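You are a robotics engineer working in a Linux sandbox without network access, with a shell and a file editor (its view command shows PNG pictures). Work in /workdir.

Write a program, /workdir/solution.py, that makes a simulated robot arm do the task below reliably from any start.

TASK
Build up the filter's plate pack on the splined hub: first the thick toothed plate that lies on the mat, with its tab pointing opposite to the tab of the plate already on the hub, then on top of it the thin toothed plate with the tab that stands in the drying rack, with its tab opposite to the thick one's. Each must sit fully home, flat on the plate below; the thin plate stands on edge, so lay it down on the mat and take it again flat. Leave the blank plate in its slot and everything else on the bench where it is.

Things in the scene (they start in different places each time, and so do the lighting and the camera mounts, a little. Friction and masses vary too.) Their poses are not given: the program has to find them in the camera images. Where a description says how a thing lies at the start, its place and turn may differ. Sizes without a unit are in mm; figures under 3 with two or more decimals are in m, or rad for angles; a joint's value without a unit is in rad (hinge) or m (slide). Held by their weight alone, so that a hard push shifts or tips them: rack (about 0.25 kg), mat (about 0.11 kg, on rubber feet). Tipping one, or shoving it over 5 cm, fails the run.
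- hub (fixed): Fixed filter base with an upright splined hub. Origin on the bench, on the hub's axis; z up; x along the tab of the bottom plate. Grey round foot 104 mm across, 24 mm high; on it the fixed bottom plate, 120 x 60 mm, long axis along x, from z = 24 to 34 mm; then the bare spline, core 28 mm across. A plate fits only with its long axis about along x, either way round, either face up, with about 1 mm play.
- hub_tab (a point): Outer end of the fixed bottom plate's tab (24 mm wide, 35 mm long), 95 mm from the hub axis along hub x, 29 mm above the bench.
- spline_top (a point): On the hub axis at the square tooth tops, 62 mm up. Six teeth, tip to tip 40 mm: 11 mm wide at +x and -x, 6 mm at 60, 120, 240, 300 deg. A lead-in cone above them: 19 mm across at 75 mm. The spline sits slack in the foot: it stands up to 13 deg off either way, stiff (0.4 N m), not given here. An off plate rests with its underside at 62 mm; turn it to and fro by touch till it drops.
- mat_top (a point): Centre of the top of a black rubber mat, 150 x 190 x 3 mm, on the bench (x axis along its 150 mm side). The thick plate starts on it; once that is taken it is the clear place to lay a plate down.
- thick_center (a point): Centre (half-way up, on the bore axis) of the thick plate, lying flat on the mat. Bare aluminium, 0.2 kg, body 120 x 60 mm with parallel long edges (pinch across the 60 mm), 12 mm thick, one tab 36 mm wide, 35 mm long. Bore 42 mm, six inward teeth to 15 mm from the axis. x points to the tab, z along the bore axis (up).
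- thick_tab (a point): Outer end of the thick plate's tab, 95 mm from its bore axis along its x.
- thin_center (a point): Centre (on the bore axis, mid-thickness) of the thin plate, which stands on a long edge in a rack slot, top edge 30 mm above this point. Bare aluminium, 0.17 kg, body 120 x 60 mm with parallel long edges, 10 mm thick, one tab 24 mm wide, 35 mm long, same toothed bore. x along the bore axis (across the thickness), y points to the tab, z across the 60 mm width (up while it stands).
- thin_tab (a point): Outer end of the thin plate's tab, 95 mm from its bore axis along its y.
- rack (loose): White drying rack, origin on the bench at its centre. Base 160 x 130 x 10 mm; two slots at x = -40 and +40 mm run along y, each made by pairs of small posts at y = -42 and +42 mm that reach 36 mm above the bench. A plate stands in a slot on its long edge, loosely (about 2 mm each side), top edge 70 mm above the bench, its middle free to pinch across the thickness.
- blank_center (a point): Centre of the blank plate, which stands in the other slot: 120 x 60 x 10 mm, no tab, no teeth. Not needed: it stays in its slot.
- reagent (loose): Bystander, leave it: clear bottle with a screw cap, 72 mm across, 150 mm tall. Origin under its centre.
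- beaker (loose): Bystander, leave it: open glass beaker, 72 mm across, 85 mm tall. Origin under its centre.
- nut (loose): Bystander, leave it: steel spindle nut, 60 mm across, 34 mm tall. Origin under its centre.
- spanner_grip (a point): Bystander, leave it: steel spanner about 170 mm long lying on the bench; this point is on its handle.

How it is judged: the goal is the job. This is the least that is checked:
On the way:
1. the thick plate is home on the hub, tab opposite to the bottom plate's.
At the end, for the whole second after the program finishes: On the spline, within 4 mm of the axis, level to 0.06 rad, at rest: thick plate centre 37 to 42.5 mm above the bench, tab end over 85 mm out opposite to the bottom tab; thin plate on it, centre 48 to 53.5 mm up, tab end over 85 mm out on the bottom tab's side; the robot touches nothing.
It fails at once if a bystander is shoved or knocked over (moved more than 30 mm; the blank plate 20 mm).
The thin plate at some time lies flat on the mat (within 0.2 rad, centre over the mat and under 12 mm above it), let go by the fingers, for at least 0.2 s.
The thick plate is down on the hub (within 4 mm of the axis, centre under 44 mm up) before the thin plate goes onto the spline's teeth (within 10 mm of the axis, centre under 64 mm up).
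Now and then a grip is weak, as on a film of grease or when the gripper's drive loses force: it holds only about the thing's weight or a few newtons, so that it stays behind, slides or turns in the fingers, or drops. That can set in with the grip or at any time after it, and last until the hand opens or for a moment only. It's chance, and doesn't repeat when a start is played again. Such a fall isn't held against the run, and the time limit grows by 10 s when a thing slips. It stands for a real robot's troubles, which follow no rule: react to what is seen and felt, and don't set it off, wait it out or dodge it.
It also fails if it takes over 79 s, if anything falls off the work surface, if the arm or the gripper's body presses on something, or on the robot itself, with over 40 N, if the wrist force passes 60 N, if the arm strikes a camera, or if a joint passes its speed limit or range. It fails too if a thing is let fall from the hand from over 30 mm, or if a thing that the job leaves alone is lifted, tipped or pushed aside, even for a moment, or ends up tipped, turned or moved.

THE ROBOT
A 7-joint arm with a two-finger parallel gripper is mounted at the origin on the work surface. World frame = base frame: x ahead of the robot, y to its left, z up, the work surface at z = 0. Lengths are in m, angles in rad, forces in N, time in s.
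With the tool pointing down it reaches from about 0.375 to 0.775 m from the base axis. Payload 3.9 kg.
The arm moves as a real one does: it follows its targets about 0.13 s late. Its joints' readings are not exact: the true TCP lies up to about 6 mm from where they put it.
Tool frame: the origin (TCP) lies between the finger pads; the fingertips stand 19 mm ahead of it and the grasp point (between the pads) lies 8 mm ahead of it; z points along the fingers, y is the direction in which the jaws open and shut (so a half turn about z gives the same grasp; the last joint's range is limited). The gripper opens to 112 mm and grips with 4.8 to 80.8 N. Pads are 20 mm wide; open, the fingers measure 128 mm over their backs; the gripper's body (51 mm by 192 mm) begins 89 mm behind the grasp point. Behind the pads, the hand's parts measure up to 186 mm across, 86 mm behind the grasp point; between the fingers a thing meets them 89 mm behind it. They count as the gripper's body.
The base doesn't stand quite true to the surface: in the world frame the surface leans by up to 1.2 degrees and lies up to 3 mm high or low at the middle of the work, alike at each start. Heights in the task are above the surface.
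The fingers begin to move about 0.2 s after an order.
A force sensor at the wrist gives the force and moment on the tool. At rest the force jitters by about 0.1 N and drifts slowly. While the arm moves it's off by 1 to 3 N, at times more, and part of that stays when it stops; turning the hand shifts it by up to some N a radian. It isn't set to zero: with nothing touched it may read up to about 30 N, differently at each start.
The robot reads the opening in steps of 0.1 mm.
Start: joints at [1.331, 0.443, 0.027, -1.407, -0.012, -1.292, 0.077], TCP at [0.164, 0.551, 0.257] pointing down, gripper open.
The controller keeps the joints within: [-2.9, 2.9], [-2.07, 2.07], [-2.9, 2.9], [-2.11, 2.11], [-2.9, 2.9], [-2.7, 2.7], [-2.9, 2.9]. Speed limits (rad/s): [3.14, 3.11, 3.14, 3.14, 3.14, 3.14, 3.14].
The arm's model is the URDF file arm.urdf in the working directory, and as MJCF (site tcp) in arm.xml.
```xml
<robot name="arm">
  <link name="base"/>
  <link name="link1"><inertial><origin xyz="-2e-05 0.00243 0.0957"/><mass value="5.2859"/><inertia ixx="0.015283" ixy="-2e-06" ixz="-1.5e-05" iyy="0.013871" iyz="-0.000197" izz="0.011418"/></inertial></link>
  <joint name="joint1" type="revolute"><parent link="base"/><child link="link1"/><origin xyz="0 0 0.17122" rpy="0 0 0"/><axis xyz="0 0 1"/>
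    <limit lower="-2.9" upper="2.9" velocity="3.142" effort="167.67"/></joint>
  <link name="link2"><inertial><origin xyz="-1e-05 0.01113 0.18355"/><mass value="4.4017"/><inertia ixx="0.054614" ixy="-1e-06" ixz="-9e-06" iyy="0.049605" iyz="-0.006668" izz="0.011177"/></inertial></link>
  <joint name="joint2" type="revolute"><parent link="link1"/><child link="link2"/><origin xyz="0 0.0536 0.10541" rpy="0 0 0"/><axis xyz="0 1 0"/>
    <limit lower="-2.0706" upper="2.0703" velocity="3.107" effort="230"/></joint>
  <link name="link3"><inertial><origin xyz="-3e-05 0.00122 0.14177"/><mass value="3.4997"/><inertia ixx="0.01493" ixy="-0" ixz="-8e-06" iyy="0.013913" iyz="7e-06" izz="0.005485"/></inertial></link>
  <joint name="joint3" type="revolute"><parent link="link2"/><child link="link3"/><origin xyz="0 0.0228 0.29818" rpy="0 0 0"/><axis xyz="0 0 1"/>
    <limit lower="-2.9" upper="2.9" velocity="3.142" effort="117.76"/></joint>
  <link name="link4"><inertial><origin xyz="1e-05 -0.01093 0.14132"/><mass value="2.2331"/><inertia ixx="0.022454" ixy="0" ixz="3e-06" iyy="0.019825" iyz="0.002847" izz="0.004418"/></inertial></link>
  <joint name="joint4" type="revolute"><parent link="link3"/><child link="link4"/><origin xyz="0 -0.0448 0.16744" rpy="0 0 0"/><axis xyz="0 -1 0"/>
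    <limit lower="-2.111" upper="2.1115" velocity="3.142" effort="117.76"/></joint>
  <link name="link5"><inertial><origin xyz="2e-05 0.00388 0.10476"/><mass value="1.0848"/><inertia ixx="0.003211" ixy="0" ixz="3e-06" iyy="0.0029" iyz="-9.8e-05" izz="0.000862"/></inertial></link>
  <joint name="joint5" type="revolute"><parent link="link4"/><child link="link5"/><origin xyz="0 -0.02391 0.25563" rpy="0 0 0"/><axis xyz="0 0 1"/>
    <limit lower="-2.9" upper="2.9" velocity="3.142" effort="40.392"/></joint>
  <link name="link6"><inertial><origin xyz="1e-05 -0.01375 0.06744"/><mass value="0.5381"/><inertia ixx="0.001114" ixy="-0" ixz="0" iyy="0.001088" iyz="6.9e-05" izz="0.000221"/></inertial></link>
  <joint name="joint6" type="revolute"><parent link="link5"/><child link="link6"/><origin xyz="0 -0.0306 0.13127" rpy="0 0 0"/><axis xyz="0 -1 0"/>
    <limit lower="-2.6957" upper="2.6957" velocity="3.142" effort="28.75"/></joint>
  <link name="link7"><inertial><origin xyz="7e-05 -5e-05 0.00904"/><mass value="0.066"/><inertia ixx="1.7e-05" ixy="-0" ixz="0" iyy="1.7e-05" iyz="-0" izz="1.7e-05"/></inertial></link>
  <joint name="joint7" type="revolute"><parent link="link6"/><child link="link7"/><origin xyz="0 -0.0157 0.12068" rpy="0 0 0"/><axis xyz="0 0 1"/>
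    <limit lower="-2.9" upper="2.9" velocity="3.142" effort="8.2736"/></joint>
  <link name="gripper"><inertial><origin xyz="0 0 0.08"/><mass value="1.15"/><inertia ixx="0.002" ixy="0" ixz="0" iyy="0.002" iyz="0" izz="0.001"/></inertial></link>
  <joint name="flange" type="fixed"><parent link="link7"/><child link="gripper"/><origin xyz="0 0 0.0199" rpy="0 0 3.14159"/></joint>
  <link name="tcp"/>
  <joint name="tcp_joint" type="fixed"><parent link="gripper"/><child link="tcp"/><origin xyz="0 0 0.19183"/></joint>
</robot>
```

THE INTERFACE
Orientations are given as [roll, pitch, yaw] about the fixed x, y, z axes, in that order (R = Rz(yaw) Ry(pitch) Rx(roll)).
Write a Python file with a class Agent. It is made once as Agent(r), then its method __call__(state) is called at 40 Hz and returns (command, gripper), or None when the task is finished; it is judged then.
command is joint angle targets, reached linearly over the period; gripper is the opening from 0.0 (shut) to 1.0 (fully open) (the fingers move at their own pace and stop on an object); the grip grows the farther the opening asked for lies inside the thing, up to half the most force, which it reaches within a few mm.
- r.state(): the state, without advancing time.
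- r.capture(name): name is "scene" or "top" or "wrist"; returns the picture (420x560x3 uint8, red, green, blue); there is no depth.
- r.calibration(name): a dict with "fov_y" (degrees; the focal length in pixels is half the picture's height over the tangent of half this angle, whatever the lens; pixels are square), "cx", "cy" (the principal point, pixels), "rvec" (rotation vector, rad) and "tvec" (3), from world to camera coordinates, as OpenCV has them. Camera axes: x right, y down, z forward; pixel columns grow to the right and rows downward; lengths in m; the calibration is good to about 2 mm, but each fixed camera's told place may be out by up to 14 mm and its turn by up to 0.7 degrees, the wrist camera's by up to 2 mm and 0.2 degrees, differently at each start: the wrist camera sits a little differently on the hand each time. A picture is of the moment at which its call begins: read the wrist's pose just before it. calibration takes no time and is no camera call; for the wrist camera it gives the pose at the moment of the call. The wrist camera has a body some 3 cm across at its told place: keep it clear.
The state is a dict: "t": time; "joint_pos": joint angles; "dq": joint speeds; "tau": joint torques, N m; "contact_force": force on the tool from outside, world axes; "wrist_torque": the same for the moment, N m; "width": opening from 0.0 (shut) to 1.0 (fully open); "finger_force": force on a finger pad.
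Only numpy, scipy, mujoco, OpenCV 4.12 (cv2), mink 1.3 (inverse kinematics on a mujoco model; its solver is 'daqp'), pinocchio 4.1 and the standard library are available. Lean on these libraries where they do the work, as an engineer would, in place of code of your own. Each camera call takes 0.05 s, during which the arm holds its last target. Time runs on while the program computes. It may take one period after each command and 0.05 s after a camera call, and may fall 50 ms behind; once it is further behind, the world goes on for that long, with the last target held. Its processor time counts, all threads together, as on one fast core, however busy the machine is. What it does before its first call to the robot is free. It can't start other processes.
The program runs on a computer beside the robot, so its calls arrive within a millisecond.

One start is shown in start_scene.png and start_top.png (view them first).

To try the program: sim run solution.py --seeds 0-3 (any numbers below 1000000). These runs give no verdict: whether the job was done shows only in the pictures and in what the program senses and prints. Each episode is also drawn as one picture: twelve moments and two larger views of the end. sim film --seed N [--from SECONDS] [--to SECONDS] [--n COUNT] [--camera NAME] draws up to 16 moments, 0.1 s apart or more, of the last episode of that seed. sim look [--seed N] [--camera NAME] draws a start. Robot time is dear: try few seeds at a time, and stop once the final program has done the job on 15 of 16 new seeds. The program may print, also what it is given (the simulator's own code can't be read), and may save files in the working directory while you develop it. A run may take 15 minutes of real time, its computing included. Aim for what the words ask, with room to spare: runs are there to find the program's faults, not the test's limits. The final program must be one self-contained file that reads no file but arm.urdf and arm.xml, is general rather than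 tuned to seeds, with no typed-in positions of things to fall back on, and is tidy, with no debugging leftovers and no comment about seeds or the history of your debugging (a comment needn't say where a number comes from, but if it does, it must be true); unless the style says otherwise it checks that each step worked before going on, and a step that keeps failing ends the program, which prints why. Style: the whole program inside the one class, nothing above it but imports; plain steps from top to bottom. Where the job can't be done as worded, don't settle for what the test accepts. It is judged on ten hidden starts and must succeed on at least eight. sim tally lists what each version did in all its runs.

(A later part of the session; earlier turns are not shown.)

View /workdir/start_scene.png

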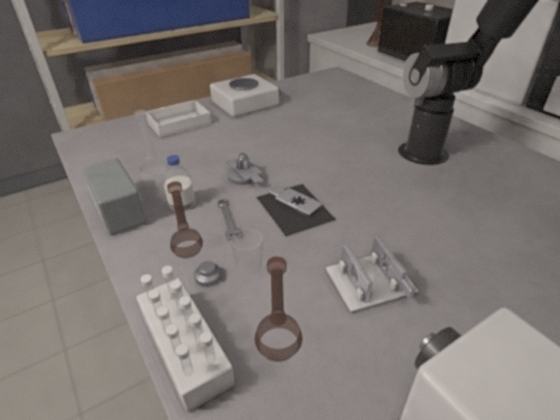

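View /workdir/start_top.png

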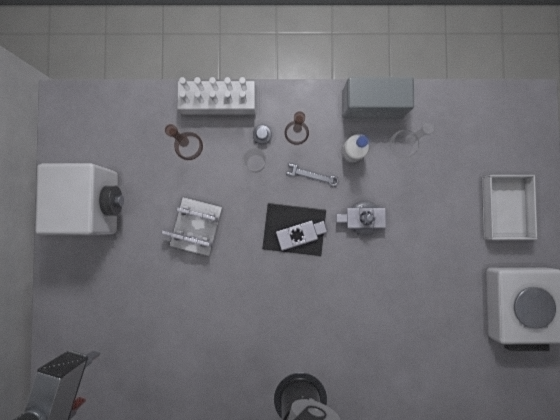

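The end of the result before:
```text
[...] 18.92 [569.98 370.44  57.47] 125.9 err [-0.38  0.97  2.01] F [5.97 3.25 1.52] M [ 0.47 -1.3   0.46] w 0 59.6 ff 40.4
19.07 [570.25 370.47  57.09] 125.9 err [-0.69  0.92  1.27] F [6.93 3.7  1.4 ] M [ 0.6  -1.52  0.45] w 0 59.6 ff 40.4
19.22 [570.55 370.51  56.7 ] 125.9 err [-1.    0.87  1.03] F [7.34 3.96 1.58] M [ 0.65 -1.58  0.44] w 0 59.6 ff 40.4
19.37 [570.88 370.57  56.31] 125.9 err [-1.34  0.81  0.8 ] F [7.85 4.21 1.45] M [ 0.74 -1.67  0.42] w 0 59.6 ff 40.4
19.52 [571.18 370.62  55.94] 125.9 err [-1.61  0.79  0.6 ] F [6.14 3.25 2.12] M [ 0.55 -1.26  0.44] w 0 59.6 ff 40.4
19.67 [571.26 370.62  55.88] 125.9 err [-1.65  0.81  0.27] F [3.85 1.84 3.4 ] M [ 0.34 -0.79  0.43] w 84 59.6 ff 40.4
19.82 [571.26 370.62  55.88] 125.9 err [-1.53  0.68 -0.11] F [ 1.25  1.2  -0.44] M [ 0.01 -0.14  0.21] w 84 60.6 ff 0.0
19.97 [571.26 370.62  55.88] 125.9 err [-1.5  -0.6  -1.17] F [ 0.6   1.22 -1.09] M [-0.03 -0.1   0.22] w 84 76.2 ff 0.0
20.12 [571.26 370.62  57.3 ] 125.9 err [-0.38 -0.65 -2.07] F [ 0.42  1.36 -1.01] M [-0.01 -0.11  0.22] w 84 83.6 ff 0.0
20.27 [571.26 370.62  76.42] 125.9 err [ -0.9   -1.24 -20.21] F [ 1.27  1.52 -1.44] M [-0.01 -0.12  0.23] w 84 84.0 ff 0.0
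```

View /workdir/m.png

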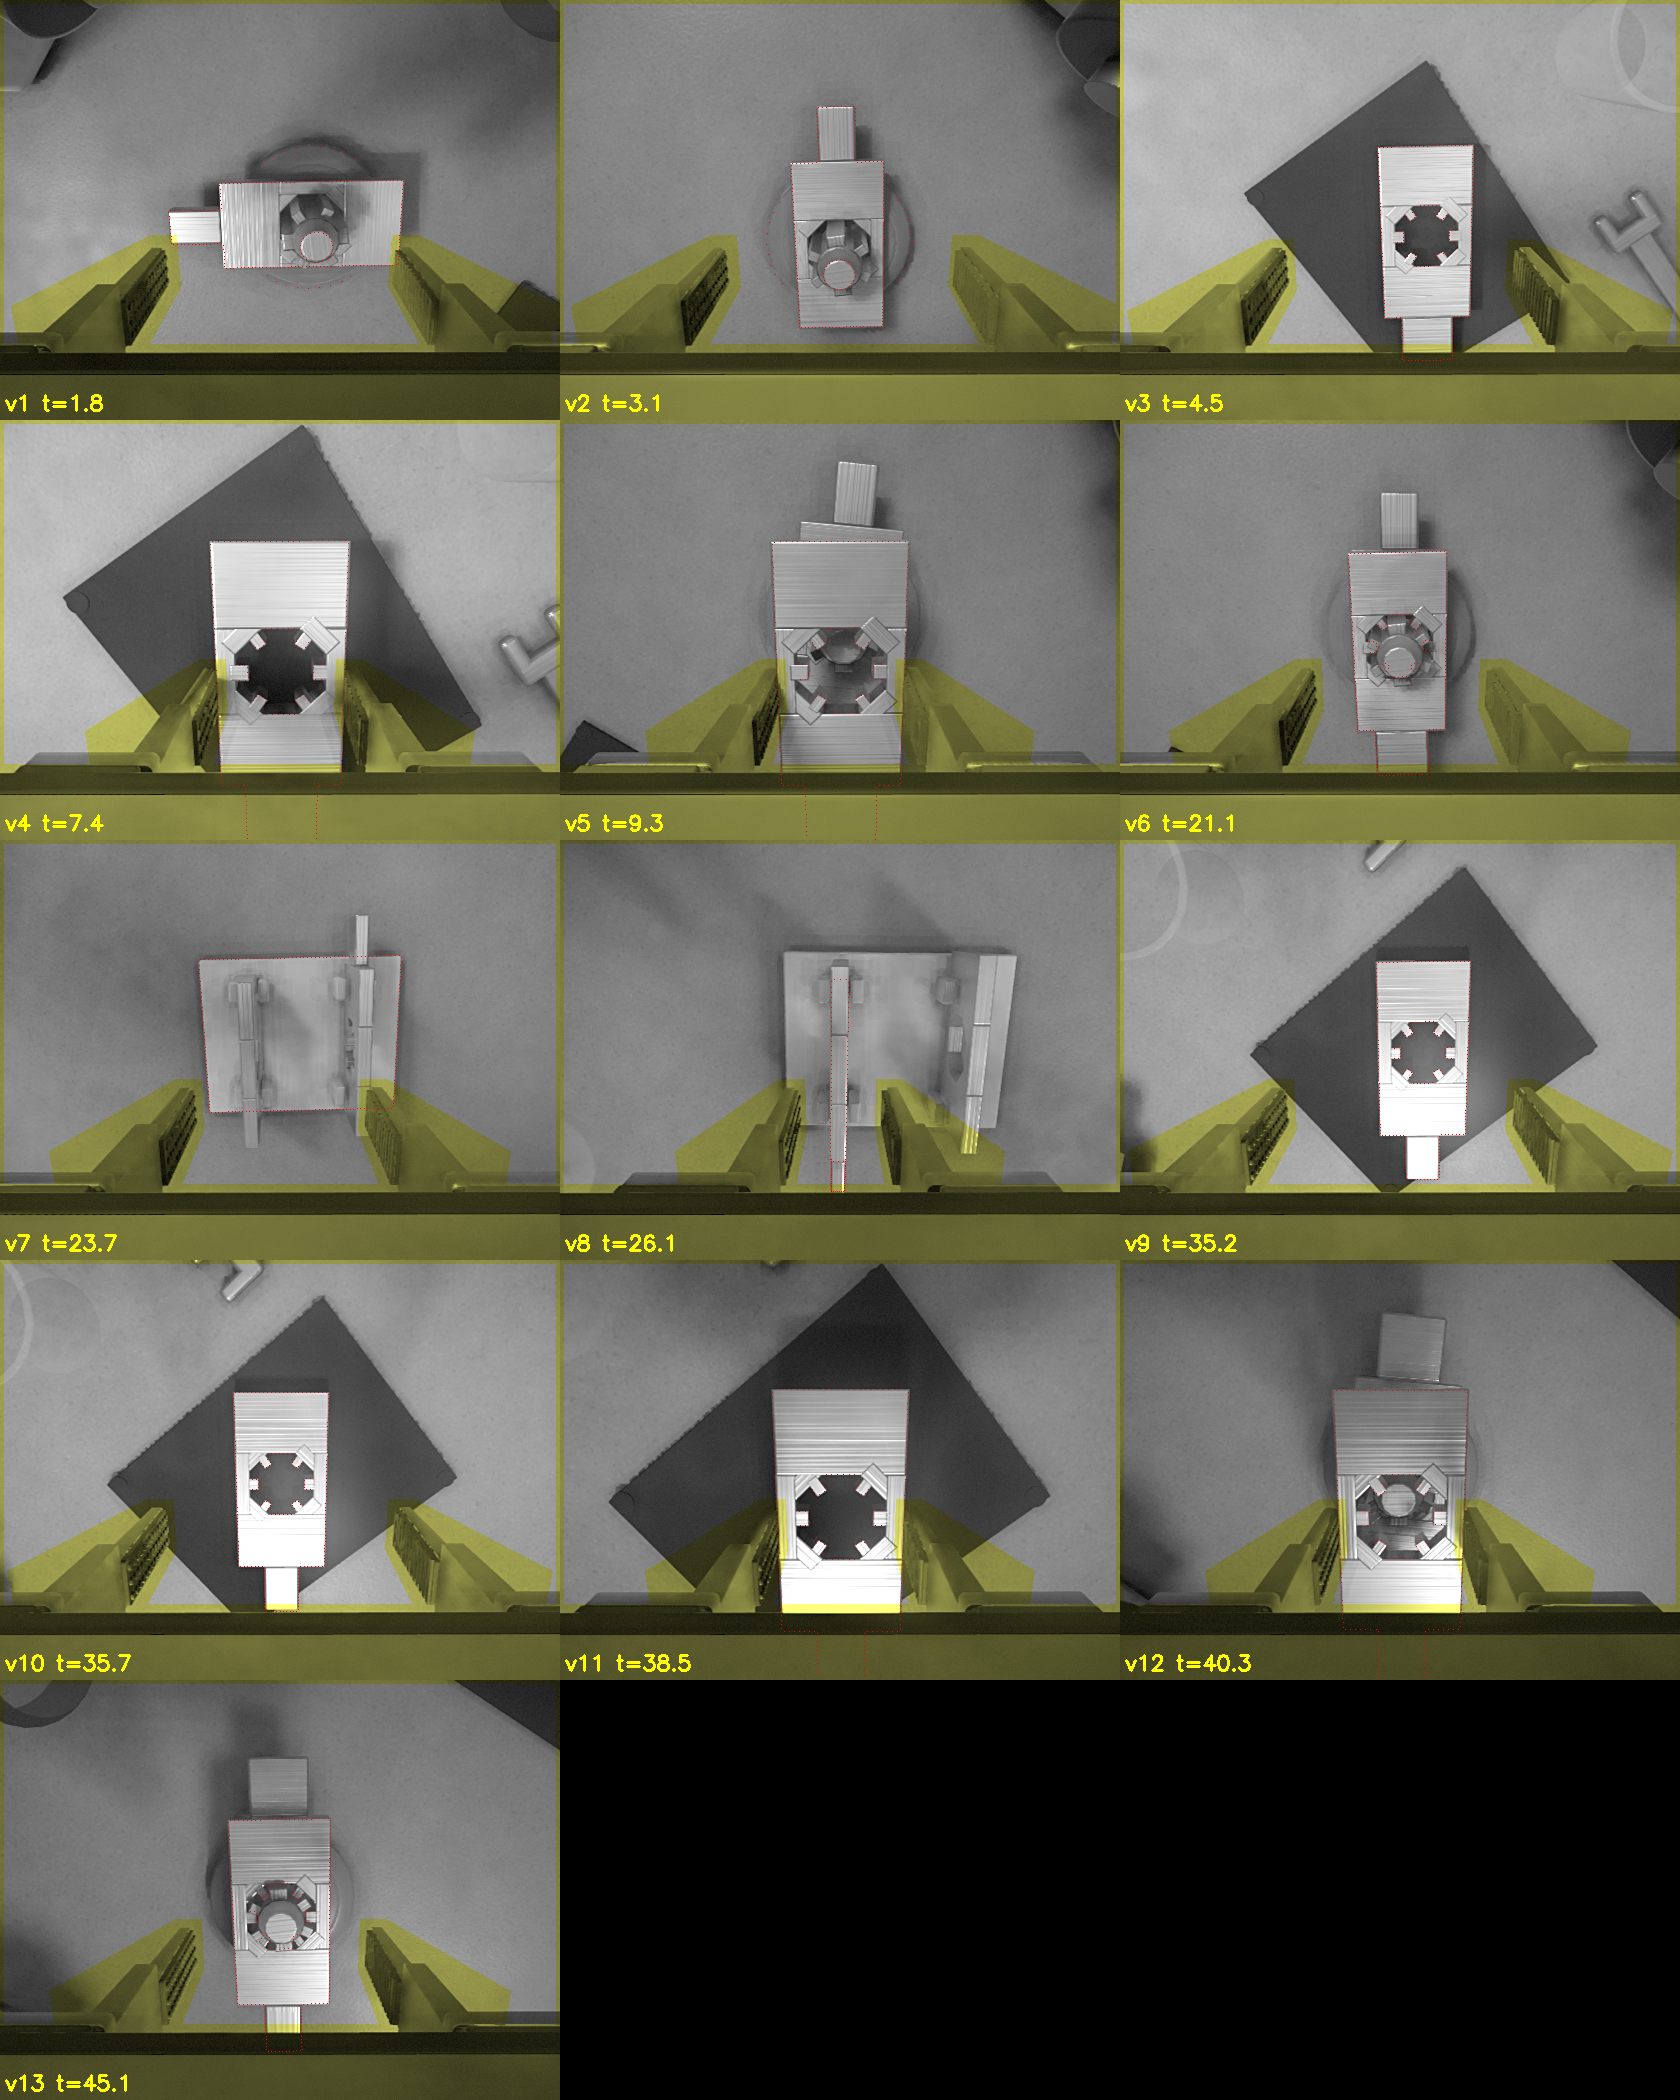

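```bash
cd /workdir; sim film --seed 1 --from 30.3 --to 35 --n 12 --camera wrist; sim film --seed 1 --from 30.3 --to 35 --n 12 --camera scene; python ld.py 12848506 5.95 6.35 1;echo; python ld.py 12848506 26.2 34.5 5;echo;  python ld.py 12848506 36.6 37.4 1
python - <<'E'
import pickle,glob,cv2,numpy as np
o=pickle.load(open(sorted(glob.glob('d/start*'))[0],'rb'))
cv2.imwrite('m.png',cv2.resize(np.hstack([o['top'][0],o['scene'][0]])[...,::-1],None,fx=1.6,fy=1.6))
E
```

View /workdir/m.png

```text
picture: /workdir/pics/part_0_1.png
picture: /workdir/pics/part_1_1.png
5.97 [554.48 103.39  26.68] 61.6 err [-0.04  0.25  1.53] F [0. 0. 0.] M [0. 0. 0.] w 84 84.0 ff 0.0
5.99 [554.48 103.39  26.43] 61.6 err [-0.04  0.25  1.52] F [-0.09 -0.2   0.1 ] M [-0.01 -0.02  0.01] w 84 84.0 ff 0.0
6.02 [554.48 103.39  26.18] 61.6 err [-0.04  0.25  1.51] F [0.26 0.2  0.11] M [-0.   -0.02  0.01] w 84 84.0 ff 0.0
6.04 [554.48 103.39  25.93] 61.6 err [-0.05  0.24  1.5 ] F [ 0.39 -0.19  0.29] M [ 0.01 -0.03 -0.01] w 84 84.0 ff 0.0
6.07 [554.48 103.39  25.68] 61.6 err [-0.05  0.24  1.5 ] F [ 0.56 -0.18  0.4 ] M [-0.01 -0.04 -0.01] w 84 84.0 ff 0.0
6.09 [554.48 103.39  25.43] 61.6 err [-0.06  0.25  1.49] F [0.5  0.15 0.2 ] M [ 0.   -0.02 -0.  ] w 84 84.0 ff 0.0
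6.12 [554.48 103.39  25.18] 61.6 err [-0.06  0.25  1.49] F [0.46 0.2  0.11] M [-0.    0.    0.01] w 84 84.0 ff 0.0
6.14 [554.48 103.39  24.93] 61.6 err [-0.06  0.24  1.49] F [0.44 0.19 0.14] M [ 0.   -0.02  0.02] w 84 84.0 ff 0.0
6.17 [554.48 103.39  24.68] 61.6 err [-0.06  0.24  1.49] F [ 0.4  -0.08  0.06] M [-0.01 -0.04 -0.01] w 84 84.0 ff 0.0
6.19 [554.48 103.39  25.98] 61.6 err [-0.06  0.25  0.  ] F [-0.05  0.35  6.51] M [0.18 0.37 0.01] w 84 84.0 ff 3.3
6.22 [554.48 103.39  26.07] 61.6 err [-0.07  0.24 -0.16] F [ 0.06  0.48 10.9 ] M [0.29 0.5  0.01] w 84 84.0 ff 5.5
6.24 [554.48 103.39  26.28] 61.6 err [-0.07  0.24 -0.39] F [ 0.07  0.38 10.69] M [ 0.31  0.46 -0.02] w 84 84.0 ff 5.3
6.27 [554.48 103.39  26.58] 61.6 err [-0.06  0.23 -0.69] F [ 0.03  0.42 10.82] M [ 0.3   0.49 -0.01] w 84 84.0 ff 5.4
6.29 [554.48 103.39  26.88] 61.6 err [-0.07  0.24 -0.99] F [ 0.07  0.44 10.8 ] M [0.31 0.48 0.01] w 84 84.0 ff 5.4
6.32 [554.48 103.39  27.1 ] 61.6 err [-0.07  0.23 -1.21] F [ 0.02  0.35 10.71] M [ 0.31  0.48 -0.01] w 84 84.0 ff 5.4
6.34 [554.48 103.39  27.18] 61.6 err [-0.07  0.23 -1.28] F [-0.    0.46 10.8 ] M [ 0.31  0.48 -0.02] w 84 84.0 ff 5.4

26.22 [ 522.37 -384.84  123.62] -97.8 err [-0.98 -1.1   5.69] F [0. 0. 0.] M [0. 0. 0.] w 40 40.1 ff 0.0
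26.34 [ 522.57 -382.49  103.58] -98.1 err [ 2.28 -4.13 22.78] F [ 0.82 -0.32  1.21] M [-0.03 -0.06 -0.01] w 40 40.1 ff 0.0
26.47 [ 522.8  -379.56   78.61] -98.4 err [ 2.31 -4.7  30.58] F [-0.15  0.73 -0.46] M [-0.   -0.01 -0.01] w 40 40.1 ff 0.0
26.59 [ 522.95 -377.49   60.9 ] -98.6 err [ 1.81 -3.57 24.34] F [-0.46  0.93 -1.66] M [ 0.01 -0.02 -0.01] w 40 40.1 ff 0.0
26.72 [ 522.97 -377.11   57.66] -98.7 err [ 1.19 -1.21  8.15] F [-0.76 -0.14 -0.74] M [ 0.01 -0.03 -0.01] w 40 40.1 ff 0.0
26.84 [ 522.97 -377.11   57.66] -98.7 err [0.55 0.03 0.91] F [-0.26 -0.18 -0.2 ] M [ 0.01 -0.01 -0.  ] w 0 40.1 ff 0.0
26.97 [ 522.97 -377.11   57.66] -98.7 err [ 0.73 -0.03  0.33] F [ 0.04 -0.21  0.12] M [ 0.   -0.03  0.01] w 0 40.1 ff 0.0
27.09 [ 522.97 -377.11   57.66] -98.7 err [0.51 0.1  0.08] F [ 0.04 -0.15  0.09] M [ 0.   -0.02  0.  ] w 0 32.2 ff 0.0
27.22 [ 522.97 -377.11   57.66] -98.7 err [ 0.36  0.2  -0.04] F [ 0.19 -0.33  0.1 ] M [ 0.01 -0.01 -0.01] w 0 17.3 ff 0.0
27.34 [ 522.97 -377.11   57.66] -98.7 err [ 0.31  0.23 -0.09] F [ 0.12 -0.29  0.53] M [-0.02  0.   -0.01] w 0 9.6 ff 40.4
27.47 [ 522.97 -377.11   63.53] -98.7 err [ 0.31  0.22 -5.95] F [ 0.03 -0.31  0.66] M [-0.02 -0.02 -0.01] w 0 9.6 ff 40.4
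27.59 [ 522.97 -377.11   84.67] -98.7 err [ -1.08   1.14 -26.51] F [ 1.08 -0.32 -3.43] M [-0.02 -0.1  -0.  ] w 0 9.6 ff 40.4
27.72 [ 522.97 -377.11  112.74] -98.7 err [ -3.32   2.55 -38.91] F [-0.57  0.49 -3.2 ] M [ 0.04 -0.02 -0.01] w 0 9.6 ff 40.4
27.84 [ 522.97 -377.11  136.13] -98.7 err [ -1.94   1.67 -34.78] F [-0.05  0.21 -1.22] M [ 0.01 -0.03 -0.01] w 0 9.6 ff 40.4
27.97 [ 522.97 -377.11  145.17] -98.7 err [ -1.19   1.18 -19.25] F [-0.15 -0.08 -0.87] M [ 0.02 -0.04 -0.  ] w 0 9.6 ff 40.4
28.09 [ 521.51 -364.67  145.17] -97.6 err [  0.83 -11.36  -5.81] F [ 0.75 -0.93 -0.64] M [-0.08 -0.02 -0.  ] w 0 9.6 ff 40.4
28.22 [ 516.97 -329.67  145.17] -94.3 err [  4.86 -36.91  -1.4 ] F [ 0.37 -1.23 -1.03] M [-0.19 -0.02  0.01] w 0 9.6 ff 40.4
28.34 [ 509.48 -278.32  145.17] -89.1 err [  8.11 -58.05  -1.5 ] F [ 1.43 -2.07 -2.18] M [-0.18 -0.04  0.  ] w 0 9.6 ff 40.4
28.47 [ 500.4  -218.55  145.17] -82.3 err [ 11.06 -70.53  -0.9 ] F [ 1.74 -1.81 -1.47] M [-0.08 -0.03 -0.03] w 0 9.6 ff 40.4
28.59 [ 492.75 -157.33  145.17] -74.3 err [ 10.82 -74.16  -0.01] F [-0.31 -1.19 -1.08] M [-0.01  0.   -0.05] w 0 9.6 ff 40.4
28.72 [490.15 -98.75 145.17] -65.8 err [  6.   -72.08   0.73] F [-0.77 -0.5  -0.99] M [ 0.04  0.06 -0.08] w 0 9.6 ff 40.4
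28.84 [494.91 -43.95 145.17] -57.4 err [ -2.28 -68.     1.22] F [-0.12 -0.22 -0.94] M [ 0.05  0.12 -0.1 ] w 0 9.6 ff 40.4
28.97 [506.59   7.17 145.17] -49.4 err [-10.94 -63.76   1.48] F [-1.11 -0.79 -1.62] M [ 0.06  0.13 -0.14] w 0 9.6 ff 40.4
29.09 [522.07  53.63 145.17] -42.6 err [-17.63 -58.54   2.88] F [-0.63 -1.46 -3.28] M [ 0.05  0.11 -0.16] w 0 9.6 ff 40.4
29.22 [537.04  92.22 145.17] -37.4 err [-17.86 -49.71   4.15] F [-2.41  0.87 -3.18] M [ 0.06  0.1  -0.18] w 0 9.6 ff 40.4
29.34 [547.63 118.21 145.17] -34.1 err [-14.07 -35.35   3.84] F [ 0.01 -0.22 -1.96] M [ 0.12  0.07 -0.2 ] w 0 9.6 ff 40.4
29.47 [551.42 127.44 145.17] -33.0 err [ -6.97 -15.59   3.31] F [ 0.38  1.25 -2.02] M [ 0.15  0.04 -0.22] w 0 9.6 ff 40.4
29.59 [551.42 127.44 139.85] -33.0 err [-1.65 -2.47  7.44] F [ 2.06  0.9  -1.81] M [ 0.19 -0.05 -0.23] w 0 9.6 ff 40.4
29.72 [551.42 127.44 125.3 ] -33.0 err [ 0.95  2.54 17.19] F [1.22 0.45 0.19] M [ 0.06  0.01 -0.24] w 0 9.6 ff 40.4
29.84 [551.42 127.44 105.42] -33.0 err [-0.22  5.07 20.5 ] F [ 0.82 -0.77 -1.32] M [-0.12  0.19 -0.23] w 0 9.6 ff 40.4
29.97 [551.42 127.44  85.55] -33.0 err [-1.19  6.32 21.67] F [ 0.96 -0.08 -1.47] M [-0.27  0.26 -0.24] w 0 9.6 ff 40.4
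30.09 [551.42 127.44  71.  ] -33.0 err [-1.18  6.93 20.14] F [-0.15 -0.25 -2.66] M [-0.44  0.36 -0.24] w 0 9.6 ff 40.4
30.22 [551.42 127.44  65.68] -33.0 err [-0.28  5.64 12.38] F [-0.2  -0.69 -2.97] M [-0.56  0.46 -0.23] w 0 9.6 ff 40.4
30.34 [551.42 127.44  65.68] -33.0 err [-0.02  3.48  4.38] F [-0.03 -1.54 -2.98] M [-0.64  0.49 -0.26] w 0 9.6 ff 40.4
30.47 [551.42 127.44  65.18] -33.0 err [0.71 3.15 3.37] F [ 0.34 -0.66 -2.18] M [-0.57  0.46 -0.23] w 0 9.6 ff 40.4
30.59 [551.42 127.44  63.93] -33.0 err [0.61 2.48 3.34] F [ 0.25 -0.76 -1.99] M [-0.56  0.48 -0.24] w 0 9.6 ff 40.4
30.72 [551.42 127.44  62.68] -33.0 err [0.27 1.51 2.54] F [-0.37 -0.49 -2.04] M [-0.59  0.48 -0.24] w 0 9.6 ff 40.4
30.84 [551.42 127.44  61.43] -33.0 err [0.09 0.78 1.92] F [-0.12 -0.95 -1.96] M [-0.59  0.48 -0.25] w 0 9.6 ff 40.4
30.97 [551.42 127.44  60.18] -33.0 err [0.03 0.39 1.65] F [ 0.16 -0.98 -2.3 ] M [-0.58  0.48 -0.24] w 0 9.6 ff 40.4
31.09 [551.42 127.44  58.93] -33.0 err [0.02 0.23 1.55] F [ 0.07 -0.79 -2.27] M [-0.58  0.47 -0.25] w 0 9.6 ff 40.4
31.22 [551.42 127.44  57.68] -33.0 err [0.01 0.18 1.52] F [-0.29 -0.78 -1.94] M [-0.57  0.48 -0.25] w 0 9.6 ff 40.4
31.34 [551.42 127.44  56.43] -33.0 err [-0.01  0.17  1.5 ] F [-0.39 -1.04 -2.03] M [-0.59  0.47 -0.25] w 0 9.6 ff 40.4
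31.47 [551.42 127.44  55.18] -33.0 err [-0.01  0.18  1.5 ] F [-0.28 -0.93 -1.93] M [-0.6   0.47 -0.24] w 0 9.6 ff 40.4
31.59 [551.42 127.44  53.93] -33.0 err [-0.01  0.18  1.5 ] F [-0.25 -0.94 -2.16] M [-0.59  0.46 -0.25] w 0 9.6 ff 40.4
31.72 [551.42 127.44  52.68] -33.0 err [-0.01  0.18  1.49] F [-0.55 -0.99 -1.98] M [-0.57  0.47 -0.25] w 0 9.6 ff 40.4
31.84 [551.42 127.44  51.43] -33.0 err [-0.01  0.18  1.49] F [-0.39 -0.95 -1.9 ] M [-0.57  0.47 -0.24] w 0 9.6 ff 40.4
31.97 [551.42 127.44  50.18] -33.0 err [-0.01  0.18  1.49] F [-0.4  -0.58 -2.16] M [-0.58  0.48 -0.25] w 0 9.6 ff 40.4
32.09 [551.42 127.44  49.68] -33.0 err [-0.02  0.18  0.75] F [-0.34 -0.74 -2.33] M [-0.57  0.48 -0.24] w 12 9.6 ff 40.4
32.22 [551.42 127.44  49.68] -33.0 err [-0.08  0.17  0.02] F [-0.49 -0.95 -2.13] M [-0.58  0.45 -0.25] w 23 9.6 ff 40.4
32.34 [551.42 127.44  49.68] -33.0 err [0.02 0.13 0.01] F [-0.22 -0.59  0.03] M [-0.42  0.34 -0.25] w 33 12.1 ff 0.1
32.47 [551.42 127.44  49.68] -33.0 err [ 0.05 -0.26  0.  ] F [-0.57 -0.99 -0.46] M [-0.49  0.4  -0.24] w 44 21.7 ff 0.2
32.59 [551.42 127.44  49.68] -33.0 err [ 0.05 -0.27 -0.  ] F [-0.53 -1.02 -0.64] M [-0.52  0.41 -0.24] w 55 32.2 ff 0.2
32.72 [551.42 127.44  49.68] -33.0 err [ 0.05 -0.27 -0.  ] F [-0.53 -0.98 -0.53] M [-0.51  0.4  -0.25] w 65 42.8 ff 0.2
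32.84 [551.42 127.44  49.68] -33.0 err [ 0.04 -0.26 -0.  ] F [-0.57 -1.02 -0.67] M [-0.5   0.39 -0.24] w 76 53.4 ff 0.3
32.97 [551.42 127.44  49.68] -33.0 err [ 0.05 -0.26 -0.  ] F [-0.55 -1.08 -0.61] M [-0.51  0.4  -0.23] w 87 64.1 ff 0.3
33.09 [551.42 127.44  49.68] -33.0 err [ 0.05 -0.27 -0.  ] F [-0.57 -1.15 -0.78] M [-0.51  0.41 -0.24] w 97 74.7 ff 0.3
33.22 [551.42 127.44  49.68] -33.0 err [ 0.05 -0.26  0.01] F [-0.62 -1.   -0.76] M [-0.52  0.44 -0.26] w 108 85.2 ff 0.4
33.34 [551.42 127.44  49.68] -33.0 err [ 0.04 -0.27 -0.01] F [-0.62 -1.18 -0.75] M [-0.54  0.41 -0.24] w 112 95.9 ff 0.4
33.47 [551.42 127.44  49.68] -33.0 err [ 0.16 -0.15  0.09] F [1.51 2.09 3.53] M [ 0.34 -0.08 -0.23] w 112 106.4 ff 2.7
33.59 [551.23 127.13  49.74] -33.0 err [1.03 0.85 0.48] F [ 5.42  8.09 21.09] M [ 2.37 -1.51 -0.24] w 112 111.4 ff 11.4
33.72 [546.54 119.87  51.18] -33.0 err [ 5.74  8.16 -0.91] F [ 4.01 10.7  22.49] M [ 2.92 -1.12 -0.14] w 112 111.7 ff 12.0
33.84 [544.88 117.37  53.16] -33.0 err [ 6.28  5.88 -2.83] F [ 4.35  8.11 19.47] M [ 2.29 -1.11 -0.18] w 112 111.8 ff 10.6
33.97 [544.88 117.37  66.68] -33.0 err [  3.3    0.91 -15.67] F [ 1.69 -1.01 -0.39] M [-0.38  0.07 -0.26] w 112 112.0 ff 0.8
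34.09 [544.88 117.37  80.19] -33.0 err [ -1.37  -0.56 -21.19] F [-0.77 -0.83 -0.97] M [-0.44  0.37 -0.23] w 112 112.0 ff 0.0
34.22 [545.09 117.29  82.28] -33.0 err [-2.83 -1.34 -8.9 ] F [-1.11 -1.37  0.03] M [-0.4   0.35 -0.23] w 112 112.0 ff 0.0
34.34 [546.27 116.78  85.73] -33.0 err [-2.26 -3.49 -5.35] F [-0.51 -1.95 -0.35] M [-0.46  0.34 -0.26] w 112 112.0 ff 0.0
34.47 [548.2  115.95  91.38] -33.0 err [-3.98 -4.33 -8.03] F [-0.59 -1.54 -0.89] M [-0.41  0.34 -0.25] w 112 112.0 ff 0.0

36.62 [545.17 100.72  30.5 ] -32.8 err [ 1.07 -1.58  2.72] F [0. 0. 0.] M [0. 0. 0.] w 84 84.0 ff 0.0
36.64 [545.17 100.72  30.25] -32.8 err [ 1.05 -1.34  2.79] F [-0.05 -0.07  0.12] M [ 0.01  0.01 -0.02] w 84 84.0 ff 0.0
36.67 [545.17 100.72  30.  ] -32.8 err [ 1.02 -1.14  2.81] F [ 0.15 -0.08  0.44] M [-0.01 -0.01 -0.  ] w 84 84.0 ff 0.0
36.69 [545.17 100.72  29.75] -32.8 err [ 0.96 -0.97  2.8 ] F [ 0.12 -0.4   0.51] M [ 0.01 -0.01 -0.  ] w 84 84.0 ff 0.0
36.72 [545.17 100.72  29.5 ] -32.8 err [ 0.89 -0.83  2.75] F [ 0.22 -0.08  0.15] M [ 0.01  0.01 -0.01] w 84 84.0 ff 0.0
36.74 [545.17 100.72  29.25] -32.8 err [ 0.81 -0.71  2.67] F [ 0.2  -0.04  0.26] M [ 0.01  0.   -0.  ] w 84 84.0 ff 0.0
36.77 [545.17 100.72  29.  ] -32.8 err [ 0.72 -0.61  2.57] F [0.41 0.11 0.2 ] M [ 0.   -0.01  0.01] w 84 84.0 ff 0.0
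36.79 [545.17 100.72  28.75] -32.8 err [ 0.63 -0.54  2.45] F [-0.04 -0.08 -0.29] M [-0.    0.01  0.  ] w 84 84.0 ff 0.0
36.82 [545.17 100.72  28.5 ] -32.8 err [ 0.54 -0.47  2.34] F [-0.13 -0.13 -0.35] M [-0.  0. -0.] w 84 84.0 ff 0.0
36.84 [545.17 100.72  28.25] -32.8 err [ 0.47 -0.42  2.23] F [-0.09 -0.21 -0.26] M [ 0.01  0.   -0.01] w 84 84.0 ff 0.0
36.87 [545.17 100.72  28.  ] -32.8 err [ 0.4  -0.38  2.12] F [ 0.03 -0.18  0.12] M [ 0.01 -0.   -0.  ] w 84 84.0 ff 0.0
36.89 [545.17 100.72  27.75] -32.8 err [ 0.34 -0.35  2.02] F [-0.35 -0.21  0.19] M [ 0.01  0.   -0.01] w 84 84.0 ff 0.0
36.92 [545.17 100.72  27.5 ] -32.8 err [ 0.29 -0.33  1.94] F [-0.3  -0.32  0.15] M [ 0.   -0.01 -0.01] w 84 84.0 ff 0.0
36.94 [545.17 100.72  27.25] -32.8 err [ 0.25 -0.32  1.87] F [-0.12  0.07  0.24] M [ 0.02 -0.01 -0.01] w 84 84.0 ff 0.0
36.97 [545.17 100.72  27.  ] -32.8 err [ 0.21 -0.31  1.81] F [-0.13  0.09  0.58] M [-0.    0.   -0.02] w 84 84.0 ff 0.0
36.99 [545.17 100.72  26.75] -32.8 err [ 0.18 -0.29  1.75] F [-0.07 -0.13  0.37] M [ 0.01 -0.01 -0.01] w 84 84.0 ff 0.0
37.02 [545.17 100.72  26.5 ] -32.8 err [ 0.16 -0.29  1.71] F [ 0.05 -0.26  0.52] M [-0.01 -0.   -0.01] w 84 84.0 ff 0.0
37.04 [545.17 100.72  26.25] -32.8 err [ 0.14 -0.28  1.68] F [-0.05 -0.33  0.29] M [-0.01 -0.01  0.  ] w 84 84.0 ff 0.0
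37.07 [545.17 100.72  26.  ] -32.8 err [ 0.12 -0.28  1.65] F [-0.02 -0.15  0.21] M [-0.01 -0.   -0.01] w 84 84.0 ff 0.0
37.09 [545.17 100.72  25.75] -32.8 err [ 0.11 -0.28  1.62] F [ 0.01 -0.21  0.38] M [ 0.01 -0.   -0.01] w 84 84.0 ff 0.0
37.12 [545.17 100.72  25.5 ] -32.8 err [ 0.1  -0.28  1.61] F [-0.02 -0.08  0.04] M [-0.01  0.01 -0.  ] w 84 84.0 ff 0.0
37.14 [545.17 100.72  25.25] -32.8 err [ 0.1  -0.28  1.59] F [0.09 0.   0.13] M [-0.    0.   -0.01] w 84 84.0 ff 0.0
37.17 [545.17 100.72  25.  ] -32.8 err [ 0.09 -0.28  1.58] F [0.14 0.2  0.23] M [ 0.01 -0.01 -0.01] w 84 84.0 ff 0.0
37.19 [545.17 100.72  24.75] -32.8 err [ 0.08 -0.28  1.57] F [0.07 0.07 0.14] M [-0.  0.  0.] w 84 84.0 ff 0.0
37.22 [545.17 100.72  24.5 ] -32.8 err [ 0.08 -0.28  1.56] F [ 0.15 -0.17  0.1 ] M [ 0.   -0.02 -0.01] w 84 84.0 ff 0.0
37.24 [545.17 100.72  25.85] -32.8 err [ 0.08 -0.29  0.  ] F [-0.21  0.21  5.02] M [-0.11  0.22 -0.02] w 84 84.0 ff 2.6
37.27 [545.17 100.72  25.93] -32.8 err [ 0.08 -0.3  -0.18] F [-0.34  0.83 10.04] M [-0.2   0.34 -0.05] w 84 84.0 ff 5.0
37.29 [545.17 100.72  26.15] -32.8 err [ 0.07 -0.3  -0.43] F [-0.12  0.86 10.49] M [-0.2   0.34 -0.03] w 84 84.0 ff 5.2
37.32 [545.17 100.72  26.45] -32.8 err [ 0.08 -0.3  -0.72] F [-0.2   0.87 10.51] M [-0.21  0.35 -0.04] w 84 84.0 ff 5.2
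37.34 [545.17 100.72  26.75] -32.8 err [ 0.08 -0.3  -1.02] F [-0.12  0.9  10.42] M [-0.22  0.34 -0.04] w 84 84.0 ff 5.1
37.37 [545.17 100.72  26.97] -32.8 err [ 0.08 -0.3  -1.24] F [-0.13  0.9  10.52] M [-0.22  0.34 -0.03] w 84 84.0 ff 5.2
37.39 [545.17 100.72  27.05] -32.8 err [ 0.07 -0.3  -1.32] F [-0.16  0.86 10.46] M [-0.21  0.35 -0.05] w 84 84.0 ff 5.2
```

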